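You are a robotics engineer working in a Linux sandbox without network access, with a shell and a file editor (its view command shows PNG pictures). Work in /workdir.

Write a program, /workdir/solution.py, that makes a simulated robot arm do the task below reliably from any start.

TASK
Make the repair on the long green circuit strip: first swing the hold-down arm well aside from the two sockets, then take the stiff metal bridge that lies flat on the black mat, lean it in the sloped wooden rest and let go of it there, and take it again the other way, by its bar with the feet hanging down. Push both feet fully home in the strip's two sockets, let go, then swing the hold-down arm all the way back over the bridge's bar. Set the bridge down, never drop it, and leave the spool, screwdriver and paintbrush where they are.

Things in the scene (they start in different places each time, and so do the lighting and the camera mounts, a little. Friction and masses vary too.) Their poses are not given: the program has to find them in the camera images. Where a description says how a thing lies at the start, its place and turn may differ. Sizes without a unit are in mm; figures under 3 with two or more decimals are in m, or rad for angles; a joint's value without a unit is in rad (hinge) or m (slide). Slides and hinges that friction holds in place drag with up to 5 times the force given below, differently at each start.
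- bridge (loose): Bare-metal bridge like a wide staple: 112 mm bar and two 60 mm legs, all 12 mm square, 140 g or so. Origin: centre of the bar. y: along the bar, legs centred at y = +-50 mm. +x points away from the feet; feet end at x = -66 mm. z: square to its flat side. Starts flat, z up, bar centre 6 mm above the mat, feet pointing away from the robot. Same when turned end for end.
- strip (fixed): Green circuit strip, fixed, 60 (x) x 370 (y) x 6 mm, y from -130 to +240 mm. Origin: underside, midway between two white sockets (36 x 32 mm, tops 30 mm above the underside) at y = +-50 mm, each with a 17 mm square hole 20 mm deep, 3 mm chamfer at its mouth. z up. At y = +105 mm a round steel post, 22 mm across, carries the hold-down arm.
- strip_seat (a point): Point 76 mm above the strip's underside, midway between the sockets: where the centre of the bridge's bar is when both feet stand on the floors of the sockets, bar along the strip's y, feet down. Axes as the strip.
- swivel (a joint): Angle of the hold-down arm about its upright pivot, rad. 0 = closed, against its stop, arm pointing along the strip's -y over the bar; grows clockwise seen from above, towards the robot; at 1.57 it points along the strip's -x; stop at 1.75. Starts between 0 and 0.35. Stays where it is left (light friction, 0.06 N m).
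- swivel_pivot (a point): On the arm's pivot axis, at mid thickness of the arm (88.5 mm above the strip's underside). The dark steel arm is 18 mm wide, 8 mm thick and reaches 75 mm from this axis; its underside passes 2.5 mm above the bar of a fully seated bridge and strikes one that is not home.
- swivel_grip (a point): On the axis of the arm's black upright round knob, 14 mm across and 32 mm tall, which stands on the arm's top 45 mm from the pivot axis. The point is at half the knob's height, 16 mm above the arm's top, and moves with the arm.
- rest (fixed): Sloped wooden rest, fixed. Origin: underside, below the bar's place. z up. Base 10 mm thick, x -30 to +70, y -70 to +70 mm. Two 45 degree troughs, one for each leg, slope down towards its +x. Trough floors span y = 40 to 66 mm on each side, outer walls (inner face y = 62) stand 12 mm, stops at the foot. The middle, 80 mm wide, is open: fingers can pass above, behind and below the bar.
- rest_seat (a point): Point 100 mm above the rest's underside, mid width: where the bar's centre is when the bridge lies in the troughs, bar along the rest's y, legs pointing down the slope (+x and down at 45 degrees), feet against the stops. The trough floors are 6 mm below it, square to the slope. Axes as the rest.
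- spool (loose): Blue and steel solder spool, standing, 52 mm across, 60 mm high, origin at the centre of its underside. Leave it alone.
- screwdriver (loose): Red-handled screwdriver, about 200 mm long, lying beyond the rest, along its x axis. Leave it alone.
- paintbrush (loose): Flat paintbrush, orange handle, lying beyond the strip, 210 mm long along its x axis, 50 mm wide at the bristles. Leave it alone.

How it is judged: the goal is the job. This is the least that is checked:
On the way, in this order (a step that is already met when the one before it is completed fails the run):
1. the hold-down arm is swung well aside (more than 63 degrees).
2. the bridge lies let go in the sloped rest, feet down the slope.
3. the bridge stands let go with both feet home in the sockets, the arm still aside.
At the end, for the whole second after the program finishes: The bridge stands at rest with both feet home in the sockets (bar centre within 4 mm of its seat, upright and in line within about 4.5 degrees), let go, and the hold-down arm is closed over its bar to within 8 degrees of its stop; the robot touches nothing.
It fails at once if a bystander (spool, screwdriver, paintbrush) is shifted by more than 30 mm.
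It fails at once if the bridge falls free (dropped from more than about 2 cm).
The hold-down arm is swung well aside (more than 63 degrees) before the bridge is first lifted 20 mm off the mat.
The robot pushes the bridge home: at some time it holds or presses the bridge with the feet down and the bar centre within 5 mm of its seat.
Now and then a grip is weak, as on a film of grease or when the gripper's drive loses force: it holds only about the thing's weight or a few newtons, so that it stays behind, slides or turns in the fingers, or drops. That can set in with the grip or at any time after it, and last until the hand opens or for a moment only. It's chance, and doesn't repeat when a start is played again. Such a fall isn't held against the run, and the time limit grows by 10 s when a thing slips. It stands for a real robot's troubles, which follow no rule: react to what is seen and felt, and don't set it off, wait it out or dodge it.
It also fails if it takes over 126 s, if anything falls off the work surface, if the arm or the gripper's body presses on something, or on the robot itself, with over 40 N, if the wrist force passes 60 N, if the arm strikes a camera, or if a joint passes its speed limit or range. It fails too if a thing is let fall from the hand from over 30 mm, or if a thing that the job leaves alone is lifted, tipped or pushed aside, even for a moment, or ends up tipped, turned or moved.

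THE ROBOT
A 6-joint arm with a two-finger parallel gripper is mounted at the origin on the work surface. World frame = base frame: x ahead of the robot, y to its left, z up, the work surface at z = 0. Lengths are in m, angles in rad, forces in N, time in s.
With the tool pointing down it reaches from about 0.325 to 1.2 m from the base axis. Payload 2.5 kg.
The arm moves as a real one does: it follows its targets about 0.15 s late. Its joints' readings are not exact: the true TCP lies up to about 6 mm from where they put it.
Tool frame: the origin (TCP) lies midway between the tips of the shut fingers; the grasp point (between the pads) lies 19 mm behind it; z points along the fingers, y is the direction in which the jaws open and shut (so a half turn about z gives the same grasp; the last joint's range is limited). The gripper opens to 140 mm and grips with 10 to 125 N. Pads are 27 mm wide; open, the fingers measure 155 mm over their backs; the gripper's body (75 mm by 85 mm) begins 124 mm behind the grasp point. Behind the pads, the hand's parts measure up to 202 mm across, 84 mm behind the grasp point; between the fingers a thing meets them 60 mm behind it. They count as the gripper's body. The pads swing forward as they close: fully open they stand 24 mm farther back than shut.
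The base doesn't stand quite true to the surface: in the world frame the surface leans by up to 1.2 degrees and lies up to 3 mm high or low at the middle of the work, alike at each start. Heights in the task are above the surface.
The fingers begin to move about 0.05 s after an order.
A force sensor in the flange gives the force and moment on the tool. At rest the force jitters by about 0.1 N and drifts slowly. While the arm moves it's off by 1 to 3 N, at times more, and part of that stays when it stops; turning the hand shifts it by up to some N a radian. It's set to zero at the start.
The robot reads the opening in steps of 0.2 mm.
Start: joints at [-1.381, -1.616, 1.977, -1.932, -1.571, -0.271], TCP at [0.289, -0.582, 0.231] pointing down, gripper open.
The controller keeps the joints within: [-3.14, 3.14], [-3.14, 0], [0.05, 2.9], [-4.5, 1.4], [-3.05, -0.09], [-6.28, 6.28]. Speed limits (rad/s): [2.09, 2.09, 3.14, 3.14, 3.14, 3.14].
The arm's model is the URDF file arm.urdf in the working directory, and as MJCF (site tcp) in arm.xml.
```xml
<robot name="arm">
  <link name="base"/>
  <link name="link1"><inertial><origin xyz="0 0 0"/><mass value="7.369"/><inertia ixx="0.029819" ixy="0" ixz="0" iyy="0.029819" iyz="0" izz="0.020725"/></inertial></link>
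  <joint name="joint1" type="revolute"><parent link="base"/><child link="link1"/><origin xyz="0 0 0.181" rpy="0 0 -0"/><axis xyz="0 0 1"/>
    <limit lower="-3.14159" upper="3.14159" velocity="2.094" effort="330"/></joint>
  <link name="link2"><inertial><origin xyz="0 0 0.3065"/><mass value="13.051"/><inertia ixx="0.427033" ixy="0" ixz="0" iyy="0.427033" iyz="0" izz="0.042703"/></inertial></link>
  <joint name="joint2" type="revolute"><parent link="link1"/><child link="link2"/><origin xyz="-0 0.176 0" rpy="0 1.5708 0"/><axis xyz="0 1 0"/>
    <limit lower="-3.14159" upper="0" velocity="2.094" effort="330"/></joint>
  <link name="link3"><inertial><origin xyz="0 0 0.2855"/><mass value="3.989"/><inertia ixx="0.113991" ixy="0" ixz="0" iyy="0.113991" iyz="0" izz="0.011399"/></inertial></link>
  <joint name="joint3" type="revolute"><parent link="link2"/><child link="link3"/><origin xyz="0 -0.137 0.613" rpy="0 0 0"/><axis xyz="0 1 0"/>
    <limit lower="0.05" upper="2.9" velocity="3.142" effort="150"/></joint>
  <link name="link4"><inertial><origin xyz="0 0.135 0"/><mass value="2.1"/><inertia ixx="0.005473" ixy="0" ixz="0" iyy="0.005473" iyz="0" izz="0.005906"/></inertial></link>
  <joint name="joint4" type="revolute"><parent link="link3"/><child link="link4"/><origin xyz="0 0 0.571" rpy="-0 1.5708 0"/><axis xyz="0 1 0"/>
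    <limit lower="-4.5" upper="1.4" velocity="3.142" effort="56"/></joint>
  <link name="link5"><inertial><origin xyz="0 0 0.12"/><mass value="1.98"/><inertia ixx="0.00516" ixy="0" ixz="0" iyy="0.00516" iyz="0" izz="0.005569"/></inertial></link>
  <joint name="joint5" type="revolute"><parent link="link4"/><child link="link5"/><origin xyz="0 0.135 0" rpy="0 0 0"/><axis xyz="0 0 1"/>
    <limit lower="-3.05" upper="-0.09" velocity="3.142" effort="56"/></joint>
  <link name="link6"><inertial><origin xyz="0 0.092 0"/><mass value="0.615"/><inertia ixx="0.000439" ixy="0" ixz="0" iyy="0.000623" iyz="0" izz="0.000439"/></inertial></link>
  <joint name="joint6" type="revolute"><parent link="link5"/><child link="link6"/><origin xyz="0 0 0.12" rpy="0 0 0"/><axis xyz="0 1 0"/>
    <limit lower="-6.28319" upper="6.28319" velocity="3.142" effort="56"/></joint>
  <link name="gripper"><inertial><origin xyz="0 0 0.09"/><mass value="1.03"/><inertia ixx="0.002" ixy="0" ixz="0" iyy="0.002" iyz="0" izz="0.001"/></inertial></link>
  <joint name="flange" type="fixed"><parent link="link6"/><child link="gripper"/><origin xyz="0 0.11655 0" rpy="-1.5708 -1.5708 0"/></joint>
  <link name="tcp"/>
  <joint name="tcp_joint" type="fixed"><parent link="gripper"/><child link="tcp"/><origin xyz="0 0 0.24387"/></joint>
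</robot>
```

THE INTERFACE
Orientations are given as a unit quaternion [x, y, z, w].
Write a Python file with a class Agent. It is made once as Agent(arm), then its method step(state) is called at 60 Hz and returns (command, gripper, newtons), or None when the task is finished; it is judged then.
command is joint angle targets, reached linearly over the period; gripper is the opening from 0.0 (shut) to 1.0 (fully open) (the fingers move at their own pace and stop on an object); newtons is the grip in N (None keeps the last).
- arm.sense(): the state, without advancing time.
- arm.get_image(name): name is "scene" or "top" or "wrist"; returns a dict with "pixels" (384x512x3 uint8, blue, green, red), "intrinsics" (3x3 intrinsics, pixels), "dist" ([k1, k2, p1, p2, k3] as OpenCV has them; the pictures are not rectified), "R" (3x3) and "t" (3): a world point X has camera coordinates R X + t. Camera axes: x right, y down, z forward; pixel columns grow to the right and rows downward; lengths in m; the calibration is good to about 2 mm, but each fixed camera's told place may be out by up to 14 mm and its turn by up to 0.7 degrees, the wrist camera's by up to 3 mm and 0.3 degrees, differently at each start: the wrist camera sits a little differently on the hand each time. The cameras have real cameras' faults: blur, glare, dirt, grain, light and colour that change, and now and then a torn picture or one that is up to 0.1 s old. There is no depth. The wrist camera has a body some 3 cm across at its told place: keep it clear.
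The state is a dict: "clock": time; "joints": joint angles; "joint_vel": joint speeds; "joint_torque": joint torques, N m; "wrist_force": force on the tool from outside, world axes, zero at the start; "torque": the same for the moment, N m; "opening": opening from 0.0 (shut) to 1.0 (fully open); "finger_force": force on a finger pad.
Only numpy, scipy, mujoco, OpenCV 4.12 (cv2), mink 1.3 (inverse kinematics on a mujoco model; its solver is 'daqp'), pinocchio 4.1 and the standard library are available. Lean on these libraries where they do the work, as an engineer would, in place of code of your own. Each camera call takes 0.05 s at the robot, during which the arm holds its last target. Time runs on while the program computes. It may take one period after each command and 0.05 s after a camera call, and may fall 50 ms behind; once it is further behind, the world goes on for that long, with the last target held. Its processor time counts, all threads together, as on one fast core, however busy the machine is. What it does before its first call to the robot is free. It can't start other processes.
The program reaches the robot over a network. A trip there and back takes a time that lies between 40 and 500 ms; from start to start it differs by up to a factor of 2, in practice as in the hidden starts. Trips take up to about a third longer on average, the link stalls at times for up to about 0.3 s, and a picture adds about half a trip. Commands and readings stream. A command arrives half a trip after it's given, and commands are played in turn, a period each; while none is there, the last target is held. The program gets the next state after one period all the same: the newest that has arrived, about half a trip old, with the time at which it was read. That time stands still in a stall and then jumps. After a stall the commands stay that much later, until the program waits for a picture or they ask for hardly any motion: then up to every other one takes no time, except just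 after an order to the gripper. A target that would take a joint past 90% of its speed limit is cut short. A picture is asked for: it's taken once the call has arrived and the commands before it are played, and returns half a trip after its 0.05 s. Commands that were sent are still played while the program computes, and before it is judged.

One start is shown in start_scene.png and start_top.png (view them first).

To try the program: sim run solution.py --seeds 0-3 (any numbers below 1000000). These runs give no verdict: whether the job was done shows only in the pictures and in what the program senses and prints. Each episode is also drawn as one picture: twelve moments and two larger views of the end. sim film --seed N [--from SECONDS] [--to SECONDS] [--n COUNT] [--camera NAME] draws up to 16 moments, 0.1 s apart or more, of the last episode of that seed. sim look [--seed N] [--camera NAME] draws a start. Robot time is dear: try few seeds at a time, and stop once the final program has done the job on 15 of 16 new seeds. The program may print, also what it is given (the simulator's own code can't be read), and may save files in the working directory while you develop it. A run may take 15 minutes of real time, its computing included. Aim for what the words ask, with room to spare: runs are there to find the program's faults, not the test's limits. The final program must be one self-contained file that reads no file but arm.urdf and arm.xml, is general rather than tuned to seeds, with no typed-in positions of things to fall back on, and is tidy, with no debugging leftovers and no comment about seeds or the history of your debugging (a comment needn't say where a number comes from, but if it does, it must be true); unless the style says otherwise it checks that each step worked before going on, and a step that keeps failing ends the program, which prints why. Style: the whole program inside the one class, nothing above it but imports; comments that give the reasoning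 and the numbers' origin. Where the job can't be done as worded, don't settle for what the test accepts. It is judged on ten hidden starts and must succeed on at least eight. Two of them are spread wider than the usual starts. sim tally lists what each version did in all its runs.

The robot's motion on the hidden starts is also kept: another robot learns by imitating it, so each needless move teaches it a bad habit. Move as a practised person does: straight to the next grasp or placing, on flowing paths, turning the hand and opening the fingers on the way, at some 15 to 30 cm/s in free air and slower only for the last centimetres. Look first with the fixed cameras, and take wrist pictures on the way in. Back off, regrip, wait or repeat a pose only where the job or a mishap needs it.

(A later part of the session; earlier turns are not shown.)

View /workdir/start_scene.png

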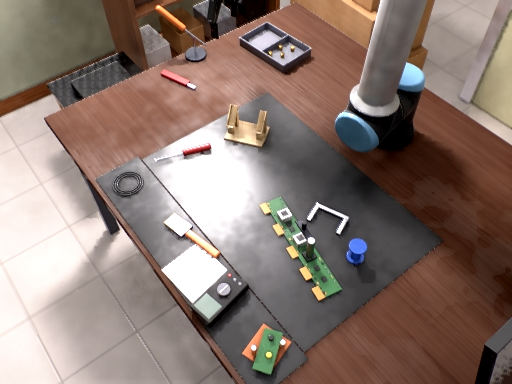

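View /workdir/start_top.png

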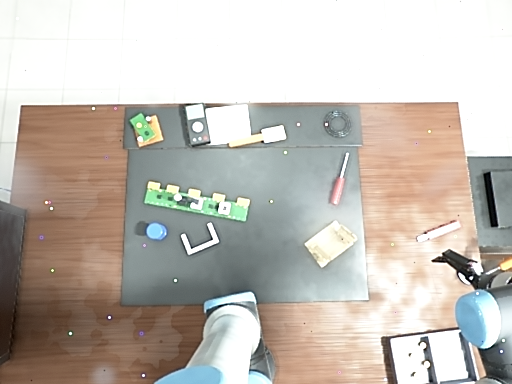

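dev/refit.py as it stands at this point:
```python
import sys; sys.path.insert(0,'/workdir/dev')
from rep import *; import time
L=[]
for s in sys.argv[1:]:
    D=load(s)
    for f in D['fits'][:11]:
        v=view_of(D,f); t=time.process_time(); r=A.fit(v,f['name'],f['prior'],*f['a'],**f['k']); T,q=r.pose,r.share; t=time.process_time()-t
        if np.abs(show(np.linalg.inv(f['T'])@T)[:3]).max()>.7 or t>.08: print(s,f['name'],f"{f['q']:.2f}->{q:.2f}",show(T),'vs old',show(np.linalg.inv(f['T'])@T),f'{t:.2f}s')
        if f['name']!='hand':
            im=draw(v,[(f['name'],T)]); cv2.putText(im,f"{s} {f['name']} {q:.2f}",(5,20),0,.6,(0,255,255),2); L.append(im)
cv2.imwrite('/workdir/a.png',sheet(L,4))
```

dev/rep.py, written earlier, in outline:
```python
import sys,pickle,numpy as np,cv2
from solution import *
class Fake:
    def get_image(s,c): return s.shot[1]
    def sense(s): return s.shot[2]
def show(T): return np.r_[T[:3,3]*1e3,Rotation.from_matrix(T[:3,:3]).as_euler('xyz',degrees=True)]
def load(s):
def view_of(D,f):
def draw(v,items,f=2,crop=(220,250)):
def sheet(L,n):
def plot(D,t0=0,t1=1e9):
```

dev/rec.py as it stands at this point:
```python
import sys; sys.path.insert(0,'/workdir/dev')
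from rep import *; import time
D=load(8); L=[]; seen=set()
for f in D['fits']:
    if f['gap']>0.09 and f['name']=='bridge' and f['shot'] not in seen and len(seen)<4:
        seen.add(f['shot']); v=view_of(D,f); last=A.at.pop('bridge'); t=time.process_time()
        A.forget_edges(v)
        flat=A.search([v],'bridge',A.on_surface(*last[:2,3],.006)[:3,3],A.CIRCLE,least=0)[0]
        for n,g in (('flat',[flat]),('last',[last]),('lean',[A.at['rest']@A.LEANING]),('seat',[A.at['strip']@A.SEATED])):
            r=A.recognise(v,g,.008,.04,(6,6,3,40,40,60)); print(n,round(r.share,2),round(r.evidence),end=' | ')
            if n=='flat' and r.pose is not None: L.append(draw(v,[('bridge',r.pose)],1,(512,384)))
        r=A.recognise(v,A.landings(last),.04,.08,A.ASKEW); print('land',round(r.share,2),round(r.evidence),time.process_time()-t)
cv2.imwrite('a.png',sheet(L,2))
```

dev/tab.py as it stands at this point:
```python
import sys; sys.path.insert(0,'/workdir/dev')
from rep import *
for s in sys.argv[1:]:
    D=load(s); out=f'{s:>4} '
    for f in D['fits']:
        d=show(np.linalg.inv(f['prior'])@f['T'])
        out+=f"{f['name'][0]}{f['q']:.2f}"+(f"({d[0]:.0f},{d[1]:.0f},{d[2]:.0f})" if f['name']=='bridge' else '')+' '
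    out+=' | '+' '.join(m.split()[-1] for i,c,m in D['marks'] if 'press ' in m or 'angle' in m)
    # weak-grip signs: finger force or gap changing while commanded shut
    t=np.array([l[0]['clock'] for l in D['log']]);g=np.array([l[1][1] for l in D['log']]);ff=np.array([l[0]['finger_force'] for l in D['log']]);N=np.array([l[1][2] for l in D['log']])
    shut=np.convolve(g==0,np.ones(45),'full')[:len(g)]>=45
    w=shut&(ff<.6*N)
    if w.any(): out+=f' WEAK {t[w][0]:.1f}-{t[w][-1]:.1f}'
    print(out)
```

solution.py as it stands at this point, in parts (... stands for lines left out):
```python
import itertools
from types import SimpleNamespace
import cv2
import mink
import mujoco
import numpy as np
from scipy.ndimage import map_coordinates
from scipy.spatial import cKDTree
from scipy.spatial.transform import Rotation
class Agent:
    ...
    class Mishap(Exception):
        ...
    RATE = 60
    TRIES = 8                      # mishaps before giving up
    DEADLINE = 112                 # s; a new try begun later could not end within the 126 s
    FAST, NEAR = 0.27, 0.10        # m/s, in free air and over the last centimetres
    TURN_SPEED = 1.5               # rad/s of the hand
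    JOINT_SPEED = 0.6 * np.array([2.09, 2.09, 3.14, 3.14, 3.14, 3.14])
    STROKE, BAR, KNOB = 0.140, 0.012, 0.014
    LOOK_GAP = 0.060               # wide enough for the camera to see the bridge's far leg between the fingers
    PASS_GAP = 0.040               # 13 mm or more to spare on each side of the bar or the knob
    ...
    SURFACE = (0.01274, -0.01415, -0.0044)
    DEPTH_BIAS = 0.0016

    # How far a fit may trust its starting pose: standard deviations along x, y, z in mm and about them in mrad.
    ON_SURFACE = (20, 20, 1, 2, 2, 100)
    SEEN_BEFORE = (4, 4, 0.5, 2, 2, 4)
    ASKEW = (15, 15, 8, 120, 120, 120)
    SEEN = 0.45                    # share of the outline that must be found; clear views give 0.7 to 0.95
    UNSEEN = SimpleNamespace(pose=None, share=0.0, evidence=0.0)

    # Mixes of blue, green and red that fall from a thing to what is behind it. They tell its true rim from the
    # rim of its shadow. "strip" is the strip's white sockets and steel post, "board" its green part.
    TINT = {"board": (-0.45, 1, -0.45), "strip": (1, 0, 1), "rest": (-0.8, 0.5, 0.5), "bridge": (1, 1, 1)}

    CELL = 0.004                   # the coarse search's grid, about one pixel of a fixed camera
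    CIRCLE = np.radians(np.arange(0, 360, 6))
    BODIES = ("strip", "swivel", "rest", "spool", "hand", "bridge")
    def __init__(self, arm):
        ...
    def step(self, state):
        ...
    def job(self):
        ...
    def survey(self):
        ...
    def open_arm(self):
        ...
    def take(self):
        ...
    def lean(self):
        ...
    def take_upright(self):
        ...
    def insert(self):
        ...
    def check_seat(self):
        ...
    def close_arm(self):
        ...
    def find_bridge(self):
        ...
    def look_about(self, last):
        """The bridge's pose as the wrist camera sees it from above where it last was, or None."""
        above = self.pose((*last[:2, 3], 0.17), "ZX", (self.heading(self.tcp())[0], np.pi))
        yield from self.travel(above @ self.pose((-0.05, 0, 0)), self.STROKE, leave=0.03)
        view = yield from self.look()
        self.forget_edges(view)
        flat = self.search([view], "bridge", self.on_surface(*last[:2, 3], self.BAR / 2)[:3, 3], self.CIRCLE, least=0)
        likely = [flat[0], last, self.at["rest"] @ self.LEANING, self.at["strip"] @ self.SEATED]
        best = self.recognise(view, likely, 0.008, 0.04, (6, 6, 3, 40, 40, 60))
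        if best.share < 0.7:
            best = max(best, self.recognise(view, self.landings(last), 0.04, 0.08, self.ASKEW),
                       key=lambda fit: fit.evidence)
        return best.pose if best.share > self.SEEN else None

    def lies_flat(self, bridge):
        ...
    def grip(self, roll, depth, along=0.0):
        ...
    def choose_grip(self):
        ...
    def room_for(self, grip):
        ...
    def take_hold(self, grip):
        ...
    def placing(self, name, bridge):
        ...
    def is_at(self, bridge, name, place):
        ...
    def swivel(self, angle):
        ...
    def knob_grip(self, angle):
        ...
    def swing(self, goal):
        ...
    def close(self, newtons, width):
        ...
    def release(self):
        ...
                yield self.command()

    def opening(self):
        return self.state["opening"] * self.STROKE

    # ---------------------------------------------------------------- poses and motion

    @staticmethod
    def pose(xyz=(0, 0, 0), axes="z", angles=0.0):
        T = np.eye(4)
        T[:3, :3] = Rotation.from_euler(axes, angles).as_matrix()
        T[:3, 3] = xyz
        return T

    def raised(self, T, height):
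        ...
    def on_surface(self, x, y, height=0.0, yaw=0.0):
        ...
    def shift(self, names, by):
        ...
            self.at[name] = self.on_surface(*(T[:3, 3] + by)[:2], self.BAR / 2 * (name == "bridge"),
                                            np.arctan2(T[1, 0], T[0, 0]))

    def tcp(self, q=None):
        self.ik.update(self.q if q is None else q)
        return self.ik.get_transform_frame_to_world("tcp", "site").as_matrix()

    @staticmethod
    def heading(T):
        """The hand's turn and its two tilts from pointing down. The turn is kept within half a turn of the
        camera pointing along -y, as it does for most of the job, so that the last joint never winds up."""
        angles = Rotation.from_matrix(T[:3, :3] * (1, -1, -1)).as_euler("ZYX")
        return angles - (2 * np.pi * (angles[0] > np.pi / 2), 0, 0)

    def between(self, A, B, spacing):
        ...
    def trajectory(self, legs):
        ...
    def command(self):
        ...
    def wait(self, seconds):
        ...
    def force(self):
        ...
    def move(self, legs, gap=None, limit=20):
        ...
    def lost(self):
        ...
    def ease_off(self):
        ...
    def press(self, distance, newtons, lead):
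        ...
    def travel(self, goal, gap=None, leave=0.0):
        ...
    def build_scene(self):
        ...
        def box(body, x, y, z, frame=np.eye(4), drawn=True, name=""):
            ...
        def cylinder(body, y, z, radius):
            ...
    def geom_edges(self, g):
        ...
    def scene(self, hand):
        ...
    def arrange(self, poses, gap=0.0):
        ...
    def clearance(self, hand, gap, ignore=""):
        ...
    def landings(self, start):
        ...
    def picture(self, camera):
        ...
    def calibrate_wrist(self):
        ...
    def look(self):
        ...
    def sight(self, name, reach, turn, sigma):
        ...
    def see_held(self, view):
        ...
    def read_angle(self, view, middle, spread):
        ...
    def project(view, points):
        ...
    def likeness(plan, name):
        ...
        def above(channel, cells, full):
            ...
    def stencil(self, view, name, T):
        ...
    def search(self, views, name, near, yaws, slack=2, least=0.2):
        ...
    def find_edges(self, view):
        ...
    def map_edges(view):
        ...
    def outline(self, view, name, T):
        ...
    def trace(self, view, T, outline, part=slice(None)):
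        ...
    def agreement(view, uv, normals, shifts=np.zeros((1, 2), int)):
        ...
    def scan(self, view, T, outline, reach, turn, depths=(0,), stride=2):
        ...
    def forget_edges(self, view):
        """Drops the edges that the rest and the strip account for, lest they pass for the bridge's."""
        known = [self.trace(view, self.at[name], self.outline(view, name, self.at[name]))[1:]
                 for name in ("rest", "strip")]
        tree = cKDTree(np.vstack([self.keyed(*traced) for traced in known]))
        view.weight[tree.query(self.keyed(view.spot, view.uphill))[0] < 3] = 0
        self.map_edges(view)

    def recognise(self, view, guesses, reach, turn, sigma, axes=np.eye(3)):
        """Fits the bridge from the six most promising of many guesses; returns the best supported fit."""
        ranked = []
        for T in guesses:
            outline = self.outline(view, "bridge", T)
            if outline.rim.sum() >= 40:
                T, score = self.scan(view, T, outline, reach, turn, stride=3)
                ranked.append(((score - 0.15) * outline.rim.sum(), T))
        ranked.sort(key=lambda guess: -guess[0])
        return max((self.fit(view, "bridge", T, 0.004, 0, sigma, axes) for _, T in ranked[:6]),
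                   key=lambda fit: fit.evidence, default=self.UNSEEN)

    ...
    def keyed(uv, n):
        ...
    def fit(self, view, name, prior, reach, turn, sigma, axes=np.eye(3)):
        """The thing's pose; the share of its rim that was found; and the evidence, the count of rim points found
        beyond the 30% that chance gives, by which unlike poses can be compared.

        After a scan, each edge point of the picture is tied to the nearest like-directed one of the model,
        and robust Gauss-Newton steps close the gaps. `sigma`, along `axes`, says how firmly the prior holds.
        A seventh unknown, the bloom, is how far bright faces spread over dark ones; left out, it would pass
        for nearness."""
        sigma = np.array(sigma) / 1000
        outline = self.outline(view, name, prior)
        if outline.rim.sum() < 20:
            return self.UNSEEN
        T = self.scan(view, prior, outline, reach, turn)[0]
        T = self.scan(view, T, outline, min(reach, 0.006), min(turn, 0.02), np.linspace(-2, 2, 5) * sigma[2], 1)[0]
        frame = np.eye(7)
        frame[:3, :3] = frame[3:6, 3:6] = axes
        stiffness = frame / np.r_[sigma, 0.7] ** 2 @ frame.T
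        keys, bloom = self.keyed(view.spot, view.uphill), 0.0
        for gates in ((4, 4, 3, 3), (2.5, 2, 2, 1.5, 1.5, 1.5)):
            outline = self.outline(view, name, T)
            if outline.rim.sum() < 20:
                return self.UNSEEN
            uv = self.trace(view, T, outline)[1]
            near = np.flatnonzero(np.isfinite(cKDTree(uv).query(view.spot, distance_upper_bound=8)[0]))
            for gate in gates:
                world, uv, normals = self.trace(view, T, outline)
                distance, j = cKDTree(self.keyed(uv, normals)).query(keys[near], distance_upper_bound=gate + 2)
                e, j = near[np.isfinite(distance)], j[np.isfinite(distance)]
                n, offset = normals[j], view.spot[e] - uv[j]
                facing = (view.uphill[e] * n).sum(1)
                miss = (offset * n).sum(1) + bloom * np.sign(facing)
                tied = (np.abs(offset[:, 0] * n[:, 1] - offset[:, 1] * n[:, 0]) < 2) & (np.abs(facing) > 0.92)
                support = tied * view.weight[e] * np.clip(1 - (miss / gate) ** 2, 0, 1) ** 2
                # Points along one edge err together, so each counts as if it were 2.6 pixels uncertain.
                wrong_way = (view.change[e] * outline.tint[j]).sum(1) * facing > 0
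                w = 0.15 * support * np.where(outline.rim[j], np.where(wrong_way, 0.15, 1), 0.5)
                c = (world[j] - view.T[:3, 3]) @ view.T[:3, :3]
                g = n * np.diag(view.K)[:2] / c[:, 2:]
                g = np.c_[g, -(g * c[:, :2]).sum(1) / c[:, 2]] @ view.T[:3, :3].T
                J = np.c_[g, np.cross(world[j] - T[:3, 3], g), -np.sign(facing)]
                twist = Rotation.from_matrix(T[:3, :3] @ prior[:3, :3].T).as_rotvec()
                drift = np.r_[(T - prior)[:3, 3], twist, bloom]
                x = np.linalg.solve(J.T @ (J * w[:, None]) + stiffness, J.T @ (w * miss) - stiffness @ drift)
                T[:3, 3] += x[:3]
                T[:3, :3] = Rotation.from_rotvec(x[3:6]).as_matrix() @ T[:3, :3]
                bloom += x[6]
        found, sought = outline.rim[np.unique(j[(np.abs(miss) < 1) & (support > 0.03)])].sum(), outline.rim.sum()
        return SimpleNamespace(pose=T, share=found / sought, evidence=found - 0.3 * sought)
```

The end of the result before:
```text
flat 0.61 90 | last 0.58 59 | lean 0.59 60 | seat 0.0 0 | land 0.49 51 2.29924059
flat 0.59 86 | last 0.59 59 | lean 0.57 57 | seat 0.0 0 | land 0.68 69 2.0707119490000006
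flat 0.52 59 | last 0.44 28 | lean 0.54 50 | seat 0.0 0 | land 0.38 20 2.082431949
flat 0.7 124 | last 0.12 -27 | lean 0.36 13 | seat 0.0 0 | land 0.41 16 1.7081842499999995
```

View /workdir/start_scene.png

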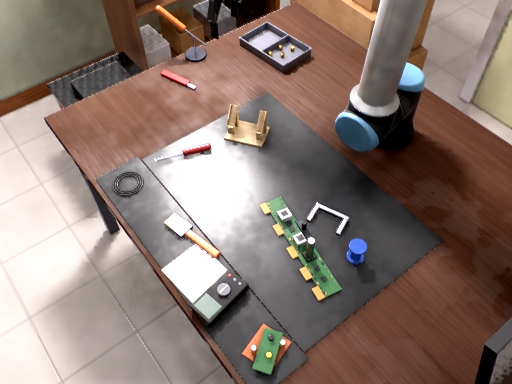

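```bash
cd /workdir && cp a.png rec.png; python dev/refit.py 0 1 2 3 4 5 6 7 8 9 10 11 | grep -v hand; python dev/refit.py 11 >/dev/null
```

View /workdir/a.png

View /workdir/rec.png

```text
0 bridge 0.20->0.29 [666.2  48.2  81.1  99.7 -89.3  65.3] vs old [-0.2  1.  -0.   0.1  0.  -0.1] 0.01s
0 bridge 0.72->0.72 [ 458.4 -205.8  105.6   -0.6  -46.9 -116.9] vs old [-0.7 -0.2 -1.1 -0.4 -2.8  0.2] 0.02s
0 bridge 0.72->0.72 [ 458.4 -205.8  105.6   -0.6  -46.9 -116.9] vs old [-0.7 -0.2 -1.1 -0.4 -2.8  0.2] 0.02s
1 bridge 0.49->0.81 [ 493.7 -274.3  108.2   -0.4  -45.7 -128.6] vs old [ 0.3 -0.7  1.2  0.1  0.   0. ] 0.02s
2 bridge 0.65->0.67 [ 615.4 -223.7  106.5   -0.9  -45.4  -96.9] vs old [-0.1  0.1  0.8  0.3 -0.   0. ] 0.02s
3 strip 0.68->0.77 [691.6 -29.9   3.6  -0.1   0.8   1.8] vs old [ 1.9  1.6  0.3  0.  -0.  -0. ] 0.05s
3 bridge 0.72->0.80 [ 473.8 -351.6  108.5   -0.8  -45.5 -113.3] vs old [-0.   0.2  1.  -0.1  0.   0. ] 0.02s
6 bridge 0.59->0.65 [ 642.5 -274.   150.1  177.3  -44.7   64.2] vs old [-3.3 -4.  -0.1  0.  -0.  -3.8] 0.02s
9 rest 0.48->0.65 [ 402.2 -316.3    9.4    0.8    0.3   85.8] vs old [-5.4 -0.   0.1 -0.   0.  -0. ] 0.05s
11 rest 0.65->0.54 [ 435.5 -346.5    7.9    0.3    0.8   35.6] vs old [ 3.  -0.  -0.2  0.   0.   0.1] 0.06s
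```

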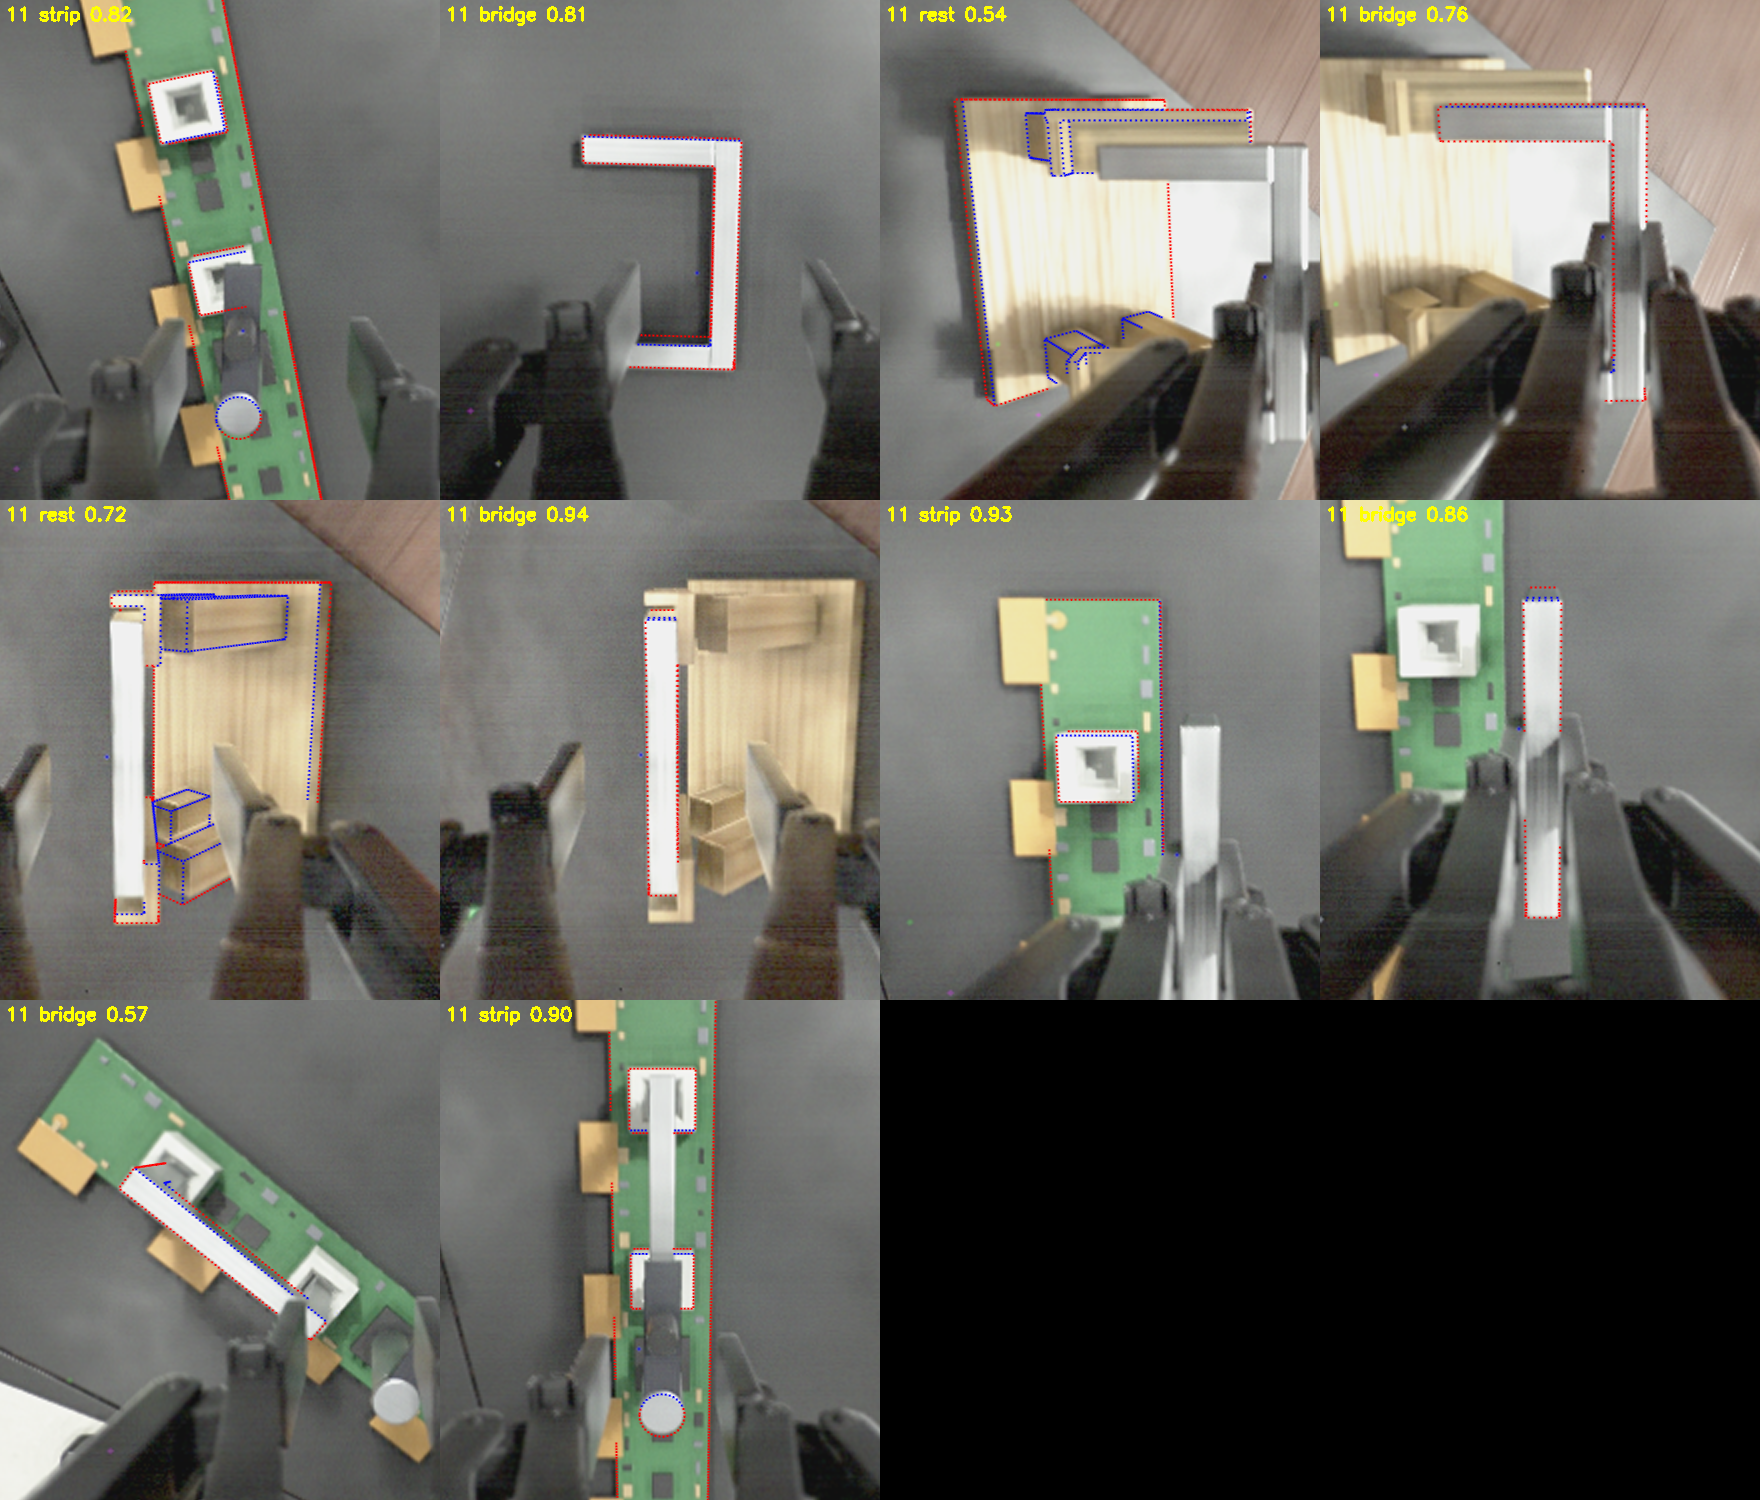

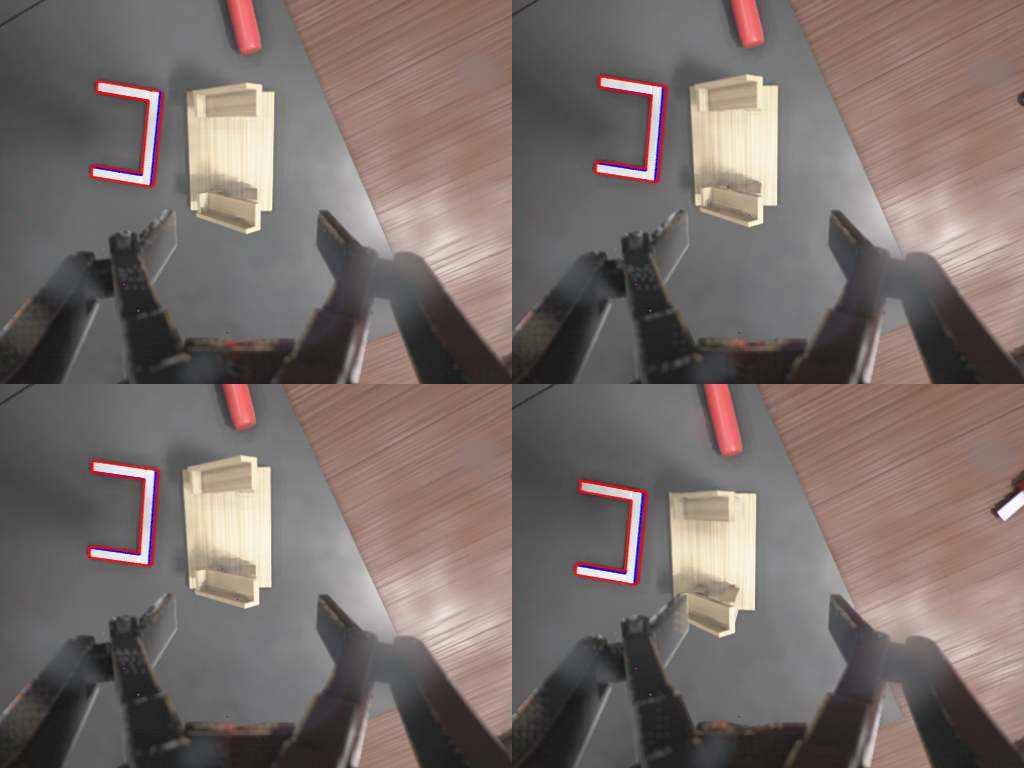

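```bash
cd /workdir && cat > dev/col.py <<'E'
import sys; sys.path.insert(0,'/workdir/dev')
from rep import *
line=np.array([(0,y,0) for y in range(-50,51,5)]+[(x,y,0) for x in range(-60,0,5) for y in(-50,50)])/1000
def yel(v,P):
    y=1-v.colour[...,0]/v.colour[...,1]
    u,w=np.round(A.project(v,P)).astype(int).clip(0,(511,383)).T
    return y[w,u]-np.median(y[::4,::4])
for s in range(12):
    D=load(s); o=f'{s} '
    for f in D['fits'][:11]:
        v=view_of(D,f); T=f['T']
        if f['name']=='bridge': o+=f" b{np.percentile(yel(v,line@T[:3,:3].T+T[:3,3]),60):.2f}"
        if f['name']=='rest':
            P=np.array([(x,y,10) for x in range(-20,60,10) for y in range(-30,31,10)])/1000
            o+=f" R{np.median(yel(v,P@T[:3,:3].T+T[:3,3])):.2f}"
    print(o)
E
python dev/col.py
```

```text
0  b-0.01 R-0.02 b-0.02 b0.11 b-0.01 b-0.01 R-0.01 b-0.00
1  b0.00 R0.29 b0.00 R0.28 b0.02 b0.00 b0.02
2  b-0.01 R0.11 b-0.02 R0.13 b-0.01 b-0.01 b-0.00
3  b-0.01 R0.11 b-0.06 R0.14 b-0.02 b-0.01 b0.02
4  b-0.02 R0.03 b-0.04 R0.11 b-0.04 b-0.03 b-0.02
5  b-0.00 R0.30 b-0.00 R0.29 b-0.02 b-0.00 b-0.00
6  b-0.01 R0.08 b-0.03 b-0.03 b-0.04 b-0.04 b-0.05 b-0.05 R0.10
7  b0.03 R0.17 b-0.00 R0.16 b0.00 b0.00 b0.04
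8  b0.00 R0.06 b-0.05 b-0.05 b-0.05 b-0.05 b-0.05 b-0.05 R0.15
9  b0.00 R0.15 b-0.00 R0.06 b-0.00 b0.00 b0.01
10  b-0.01 R0.10 b-0.06 R0.12 b-0.02 b-0.03 b-0.02
11  b-0.01 R-0.03 b-0.07 R0.11 b-0.09 b-0.01 b0.01
```

```bash
cd /workdir && python - <<'E'
s=open('solution.py').read()
old=s[s.index('    def recognise('):s.index('    @staticmethod\n    def keyed')]
new='''    def looks_grey(self, view, T):
        """Whether the middle lines of a bridge at T fall on something grey. Against the picture's median,
        the bridge lacks at most 4% of blue, and the wood, unless it is overexposed, 6 to 30%."""
        line = [(0, y, 0) for y in range(-50, 51, 5)] + [(x, y, 0) for x in range(-60, 0, 5) for y in (-50, 50)]
        u, v = np.round(self.project(view, np.array(line) / 1000 @ T[:3, :3].T + T[:3, 3])).astype(int).T
        blue = view.colour[..., 0] / view.colour[..., 1]
        seen = map_coordinates(blue, [v, u], order=0, mode="nearest")
        return np.median(seen) > np.median(blue[::8, ::8]) - 0.05

    def recognise(self, view, guesses, reach, turn, sigma, axes=np.eye(3)):
        """Fits the bridge from the six most promising of many guesses; returns the best supported fit."""
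        ranked = []
        for T in guesses:
            outline = self.outline(view, "bridge", T)
            if outline.rim.sum() >= 40:
                T, score = self.scan(view, T, outline, reach, turn, stride=3)
                if self.looks_grey(view, T):
                    ranked.append(((score - 0.15) * outline.rim.sum(), T))
        ranked.sort(key=lambda guess: -guess[0])
        return self.best(self.fit(view, "bridge", T, 0.004, 0, sigma, axes, restarts=False) for _, T in ranked[:6])

    def best(self, fits):
        return max(fits, key=lambda fit: fit.evidence, default=self.UNSEEN)

'''
s=s.replace(old,new)
old=s[s.index('    def fit('):s.index('        frame = np.eye(7)')]
new='''    def fit(self, view, name, prior, reach, turn, sigma, axes=np.eye(3), restarts=True):
        """The thing's pose; the share of its rim that was found; and the evidence, the count of rim points found
        beyond the 30% that chance gives, by which unlike poses can be compared. `sigma`, along `axes`, says how
        firmly the prior holds."""
        sigma = np.array(sigma) / 1000
        outline = self.outline(view, name, prior)
        if outline.rim.sum() < 20:
            return self.UNSEEN
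        T = self.scan(view, prior, outline, reach, turn)[0]
        T = self.scan(view, T, outline, min(reach, 0.006), min(turn, 0.02), np.linspace(-2, 2, 5) * sigma[2], 1)[0]
        fits = [self.refine(view, name, T, prior, sigma, axes)]
        if restarts and fits[0].share < 0.7:
            # A poor fit may have caught on a shadow or a neighbouring edge, a few mm from the right one.
            fits += [self.refine(view, name, self.pose(step) @ T, prior, sigma, axes)
                     for step in 0.0035 * np.vstack([T[:3, :2].T, -T[:3, :2].T])]
        return self.best(fits)

    def refine(self, view, name, start, prior, sigma, axes):
        """Each edge point of the picture is tied to the nearest like-directed one of the model, and robust
        Gauss-Newton steps close the gaps. A seventh unknown, the bloom, is how far bright faces spread over
        dark ones; left out, it would pass for nearness."""
        T = start.copy()
'''
s=s.replace(old,new)
s=s.replace('''            best = max(best, self.recognise(view, self.landings(last), 0.04, 0.08, self.ASKEW),
                       key=lambda fit: fit.evidence)
''','''            best = self.best([best, self.recognise(view, self.landings(last), 0.04, 0.08, self.ASKEW)])
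''')
s=s.replace("UNSEEN = SimpleNamespace(pose=None, share=0.0, evidence=0.0)","UNSEEN = SimpleNamespace(pose=None, share=0.0, evidence=-np.inf)")
open('solution.py','w').write(s)
E
python dev/refit.py 0 1 2 3 4 5 6 7 8 9 10 11; python dev/rec.py
```

```text
0 bridge 0.20->0.29 [666.2  48.2  81.1  99.7 -89.3  65.3] vs old [-0.2  1.  -0.   0.1  0.  -0.1] 0.06s
0 bridge 0.72->0.72 [ 458.4 -205.8  105.6   -0.6  -46.9 -116.9] vs old [-0.7 -0.2 -1.1 -0.4 -2.8  0.2] 0.02s
0 bridge 0.72->0.72 [ 458.4 -205.8  105.6   -0.6  -46.9 -116.9] vs old [-0.7 -0.2 -1.1 -0.4 -2.8  0.2] 0.02s
0 rest 0.60->0.62 [ 458.7 -204.7    7.5    0.6    0.6   62.2] vs old [ 2.5 -1.5  0.8 -0.   0.   0. ] 0.18s
1 rest 0.60->0.68 [ 496.5 -271.9    5.2    0.4    0.7   51. ] vs old [ 5.3 -1.4 -2.7  0.   0.  -0.1] 0.18s
1 bridge 0.49->0.81 [ 493.7 -274.3  108.2   -0.4  -45.7 -128.6] vs old [ 0.3 -0.7  1.2  0.1  0.   0. ] 0.02s
2 bridge 0.65->0.67 [ 615.4 -223.7  106.5   -0.9  -45.4  -96.9] vs old [-0.1  0.1  0.8  0.3 -0.   0. ] 0.09s
2 strip 0.56->0.58 [646.9  89.    3.7  -0.3   0.7  -9.4] vs old [ 0. -0.  0. -0. -0.  0.] 0.15s
2 bridge 0.69->0.69 [648.1  90.   80.1 150.6 -89.   19.9] vs old [-0. -0. -0.  0. -0.  0.] 0.09s
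3 strip 0.68->0.77 [691.6 -29.9   3.6  -0.1   0.8   1.8] vs old [ 1.9  1.6  0.3  0.  -0.  -0. ] 0.05s
3 bridge 0.72->0.80 [ 473.8 -351.6  108.5   -0.8  -45.5 -113.3] vs old [-0.   0.2  1.  -0.1  0.   0. ] 0.02s
3 strip 0.62->0.62 [691.9 -30.6   3.5  -0.2   0.8   2. ] vs old [ 0.  0.  0.  0.  0. -0.] 0.15s
3 bridge 0.70->0.68 [692.9 -29.8  79.4 153.7 -88.9  28.2] vs old [ 0.1  0.  -0.1  0.  -0.2  0. ] 0.09s
4 rest 0.69->0.84 [ 431.3 -170.7    6.7    0.5    0.6   59.5] vs old [-2.3 -0.4 -1.  -0.  -0.  -0.1] 0.19s
4 bridge 0.62->0.73 [640.   -3.8  80.  120.8 -89.4  49.7] vs old [ 0.   1.3  1.5 -0.2  0.3 -0.2] 0.08s
5 rest 0.60->0.62 [ 471.8 -327.2    7.1    0.2    0.8   33.6] vs old [ 3.9 -1.8 -1.1 -0.  -0.   0. ] 0.19s
6 rest 0.60->0.86 [ 632.5 -287.5    4.6    0.6    0.6   61.3] vs old [-2.5 -0.7 -0.9 -0.  -0.  -0.2] 0.17s
6 bridge 0.56->0.61 [ 637.8 -283.8  139.2 -152.1  -36.3   18.4] vs old [-3.1  1.4 -0.1  0.   0.  -1.6] 0.07s
6 bridge 0.59->0.65 [ 642.5 -274.   150.1  177.3  -44.7   64.2] vs old [-3.3 -4.  -0.1  0.  -0.  -3.8] 0.07s
7 strip 0.69->0.73 [576.9 174.    3.8  -0.3   0.8  -6.3] vs old [-0.  -0.2  0.   0.  -0.   0. ] 0.16s
7 rest 0.63->0.71 [ 591.9 -239.2    5.1    0.9    0.1  103.1] vs old [-3.   0.  -0.4  0.  -0.  -0. ] 0.19s
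7 rest 0.60->0.63 [ 590.9 -233.9    4.7    0.9    0.1  103.2] vs old [ 5.1 -1.8 -2.6  0.  -0.   0.1] 0.19s
8 rest 0.61->0.70 [ 516.7 -325.2    6.7    0.6    0.6   63.6] vs old [-2.9  0.  -0.1  0.  -0.  -0. ] 0.19s
8 bridge 0.65->0.66 [ 521.3 -324.1  147.2   -1.2  -45.5 -113.6] vs old [ 0.   1.9  1.5 -0.6 -0.  -0. ] 0.09s
9 rest 0.48->0.65 [ 402.2 -316.3    9.4    0.8    0.3   85.8] vs old [-5.4 -0.   0.1 -0.   0.  -0. ] 0.18s
11 rest 0.65->0.65 [ 433.  -348.3    8.1    0.3    0.8   35.4] vs old [-0. -0. -0.  0.  0.  0.] 0.18s
flat 0.61 90 | 
Traceback (most recent call last):
  File "/workdir/dev/rec.py", line 10, in <module>
    r=A.recognise(v,g,.008,.04,(6,6,3,40,40,60)); print(n,round(r.share,2),round(r.evidence),end=' | ')
                                                                           ~~~~~^^^^^^^^^^^^
OverflowError: cannot convert float infinity to integer
```

```bash
cd /workdir && sed -i 's/round(r.evidence)/np.round(r.evidence)/g' dev/rec.py && python dev/rec.py; python dev/tab.py 0 1 2 3 4 5 6 7 9 10 11; cat > dev/cmp.py <<'E'
import sys; sys.path.insert(0,'/workdir/dev')
from rep import *
L=[]
for s in (1,7,5):
    D=load(s); f=[f for f in D['fits'] if f['name']=='rest'][1]
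    v=view_of(D,f); r=A.fit(v,f['name'],f['prior'],*f['a'],**f['k'])
    print(s,show(np.linalg.inv(f['prior'])@f['T']),show(np.linalg.inv(f['prior'])@r.pose))
    L+=[draw(v,[('rest',f['T'])],3,(180,220)),draw(v,[('rest',r.pose)],3,(180,220))]
cv2.imwrite('a.png',sheet(L[::2]+L[1::2],3))
E
python dev/cmp.py
```

View /workdir/a.png

```text
flat 0.61 90.0 | last 0.0 -inf | lean 0.0 -inf | seat 0.0 -inf | land 0.49 51.0 2.279131679
flat 0.59 86.0 | last 0.0 -inf | lean 0.0 -inf | seat 0.0 -inf | land 0.68 69.0 2.1879110500000003
flat 0.52 59.0 | last 0.0 -inf | lean 0.0 -inf | seat 0.0 -inf | land 0.38 20.0 2.203344619
flat 0.7 124.0 | last 0.0 -inf | lean 0.0 -inf | seat 0.0 -inf | land 0.25 -11.0 1.8043354000000003
   0 h0.83 s0.79 b0.75(2,0,0) r0.89 b0.76(0,-0,1) b0.20(0,-0,3) b0.72(-1,0,0) b0.72(-1,0,0) r0.60 b0.78(-0,-0,1) s0.96 b0.86(1,1,-0) s0.91 b0.61(1,-0,-0) s0.89  | 0.295 2.3 4.2 -0.005
   1 h0.55 s0.73 b0.75(1,-3,1) r0.92 b0.82(0,-0,1) r0.60 b0.49(-0,1,-1) s0.82 b0.90(1,0,-1) s0.86 b0.69(1,-1,-0) s0.79  | 0.115 -1.5 1.2 -0.005
   2 h0.89 s0.80 b0.92(3,3,0) r0.96 b0.88(0,-0,-0) r0.73 b0.65(0,-0,-0) s0.83 b0.86(-0,1,0) s0.56 b0.69(0,-1,0) s0.91  | 0.16 3.2 2.5 -0.005
   3 h0.91 s0.68 b0.88(-1,-2,-0) r0.95 b0.87(0,1,1) r0.80 b0.72(0,-0,-1) s0.75 b0.90(-2,1,1) s0.62 b0.70(-0,-1,0) s0.91  | 0.145 3.1 2.0 0.01
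   4 h0.80 s0.76 b0.89(3,-2,0) r0.69 b0.80(1,-1,-0) r0.75 b0.94(0,1,0) s0.95 b0.92(-1,1,-0) b0.62(1,-0,1) s0.89  | 0.16 3.3 1.6 0.01 WEAK 21.8-21.8
   5 h0.75 s0.77 b0.88(1,-1,0) r0.93 b0.92(1,-0,0) r0.60 b0.90(-0,0,0) s0.84 b0.93(-0,1,-0) b0.59(1,-1,0) s0.78  | 0.16 3.3 2.0 0.01
   6 h0.77 s0.73 b0.83(3,-6,1) r0.60 b0.64(1,-0,1) b0.56(-1,1,-0) b0.56(1,-2,-0) b0.75(-3,0,-1) b0.57(-0,-1,-1) b0.59(-1,-1,-1) r0.70 b0.85(0,-0,0) s0.89 b0.83(-0,0,-0) b0.46(1,1,2) s0.83  | -0.005 2.1 3.2 0.01
   7 h0.90 s0.69 b0.90(6,2,1) r0.63 b0.86(-0,1,1) r0.60 b0.85(0,-0,1) s0.79 b0.88(-1,0,1) b0.73(-0,0,1) s0.84  | 0.1 2.9 1.6 0.01
   9 h0.83 s0.80 b0.83(-1,0,1) r0.85 b0.79(0,-0,1) r0.48 b0.30(-0,-0,-2) s0.79 b0.95(1,0,-0) b0.73(1,-0,0) s0.88  | 0.01 2.6 2.7 0.01 WEAK 22.5-22.6
  10 h0.86 s0.73 b0.79(3,2,0) r0.88 b0.87(0,-1,0) r0.72 b0.81(-0,1,0) s0.88 b0.93(-1,0,-0) b0.60(1,1,1) s0.84  | 0.205 3.4 2.7 -0.005
  11 h0.60 s0.82 b0.81(2,-4,-0) r0.65 b0.76(1,-0,-1) r0.72 b0.94(-0,0,0) s0.93 b0.86(-0,1,-0) b0.57(-1,-1,0) s0.90  | 0.235 0.7 3.2 0.01
1 [-1.7  0.3  1.7 -0.  -0.   0.1] [ 3.6 -1.  -1.   0.   0.  -0. ]
7 [-2.6  1.5  1.9 -0.   0.  -0. ] [ 2.5 -0.3 -0.7  0.   0.   0.1]
5 [-3.3 -0.4  0.3 -0.  -0.   0. ] [ 0.6 -2.2 -0.8 -0.  -0.   0.1]
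```

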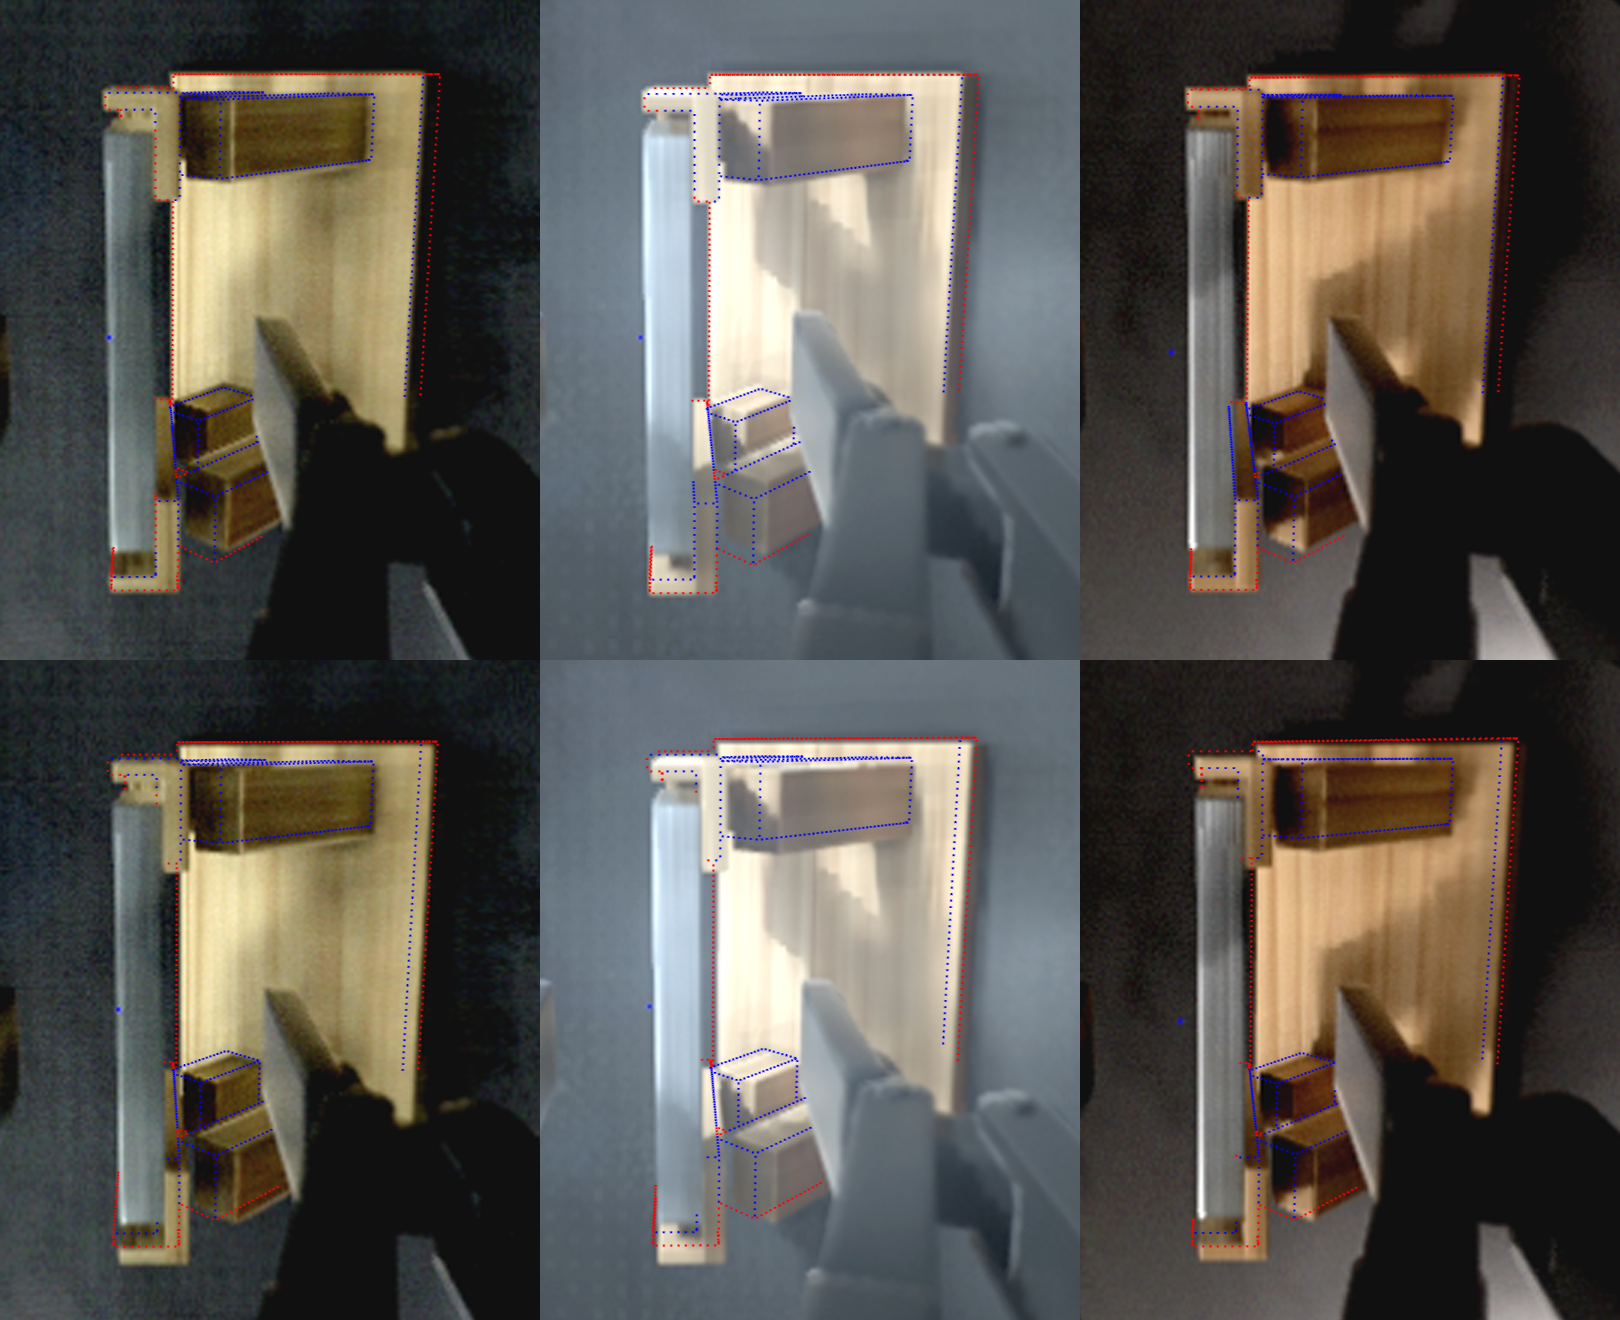

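```bash
cd /workdir && python - <<'E'
s=open('solution.py').read()
old=s[s.index('        found, sought = outline.rim[np.unique'):]
new='''        found = np.unique(j[(np.abs(miss) < 1) & (support > 0.03)])
        return SimpleNamespace(pose=T, share=outline.rim[found].sum() / outline.rim.sum(),
                               evidence=len(found) - 0.3 * len(outline.rim))
'''
s=s.replace(old,new).replace("the evidence, the count of rim points found\n","the evidence, the count of edge points found\n")
open('solution.py','w').write(s)
E
python dev/refit.py 0 1 2 3 4 5 6 7 8 9 10 11 | grep -v '\[ *-\?0\.[0-5]\? \+-\?0\.[0-5]\? \+-\?0\.[0-5]\? '; python dev/rec.py
```

```text
0 bridge 0.20->0.29 [666.2  48.2  81.1  99.7 -89.3  65.3] vs old [-0.2  1.  -0.   0.1  0.  -0.1] 0.06s
0 bridge 0.72->0.72 [ 458.4 -205.8  105.6   -0.6  -46.9 -116.9] vs old [-0.7 -0.2 -1.1 -0.4 -2.8  0.2] 0.02s
0 bridge 0.72->0.72 [ 458.4 -205.8  105.6   -0.6  -46.9 -116.9] vs old [-0.7 -0.2 -1.1 -0.4 -2.8  0.2] 0.02s
1 bridge 0.49->0.81 [ 493.7 -274.3  108.2   -0.4  -45.7 -128.6] vs old [ 0.3 -0.7  1.2  0.1  0.   0. ] 0.02s
2 bridge 0.65->0.67 [ 615.4 -223.7  106.5   -0.9  -45.4  -96.9] vs old [-0.1  0.1  0.8  0.3 -0.   0. ] 0.08s
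3 strip 0.68->0.77 [691.6 -29.9   3.6  -0.1   0.8   1.8] vs old [ 1.9  1.6  0.3  0.  -0.  -0. ] 0.05s
3 bridge 0.72->0.80 [ 473.8 -351.6  108.5   -0.8  -45.5 -113.3] vs old [-0.   0.2  1.  -0.1  0.   0. ] 0.02s
6 bridge 0.56->0.61 [ 637.8 -283.8  139.2 -152.1  -36.3   18.4] vs old [-3.1  1.4 -0.1  0.   0.  -1.6] 0.07s
6 bridge 0.59->0.65 [ 642.5 -274.   150.1  177.3  -44.7   64.2] vs old [-3.3 -4.  -0.1  0.  -0.  -3.8] 0.08s
9 rest 0.48->0.65 [ 402.2 -316.3    9.4    0.8    0.3   85.8] vs old [-5.4 -0.   0.1 -0.   0.  -0. ] 0.21s
11 rest 0.65->0.54 [ 435.5 -346.5    7.9    0.3    0.8   35.6] vs old [ 3.  -0.  -0.2  0.   0.   0.1] 0.20s
flat 0.61 147.0 | last 0.0 -inf | lean 0.0 -inf | seat 0.0 -inf | land 0.49 64.0 2.363307659
flat 0.59 145.0 | last 0.0 -inf | lean 0.0 -inf | seat 0.0 -inf | land 0.68 69.0 2.33525773
flat 0.52 136.0 | last 0.0 -inf | lean 0.0 -inf | seat 0.0 -inf | land 0.38 32.0 2.3093809190000005
flat 0.7 184.0 | last 0.0 -inf | lean 0.0 -inf | seat 0.0 -inf | land 0.13 -39.0 1.8767831000000008
```

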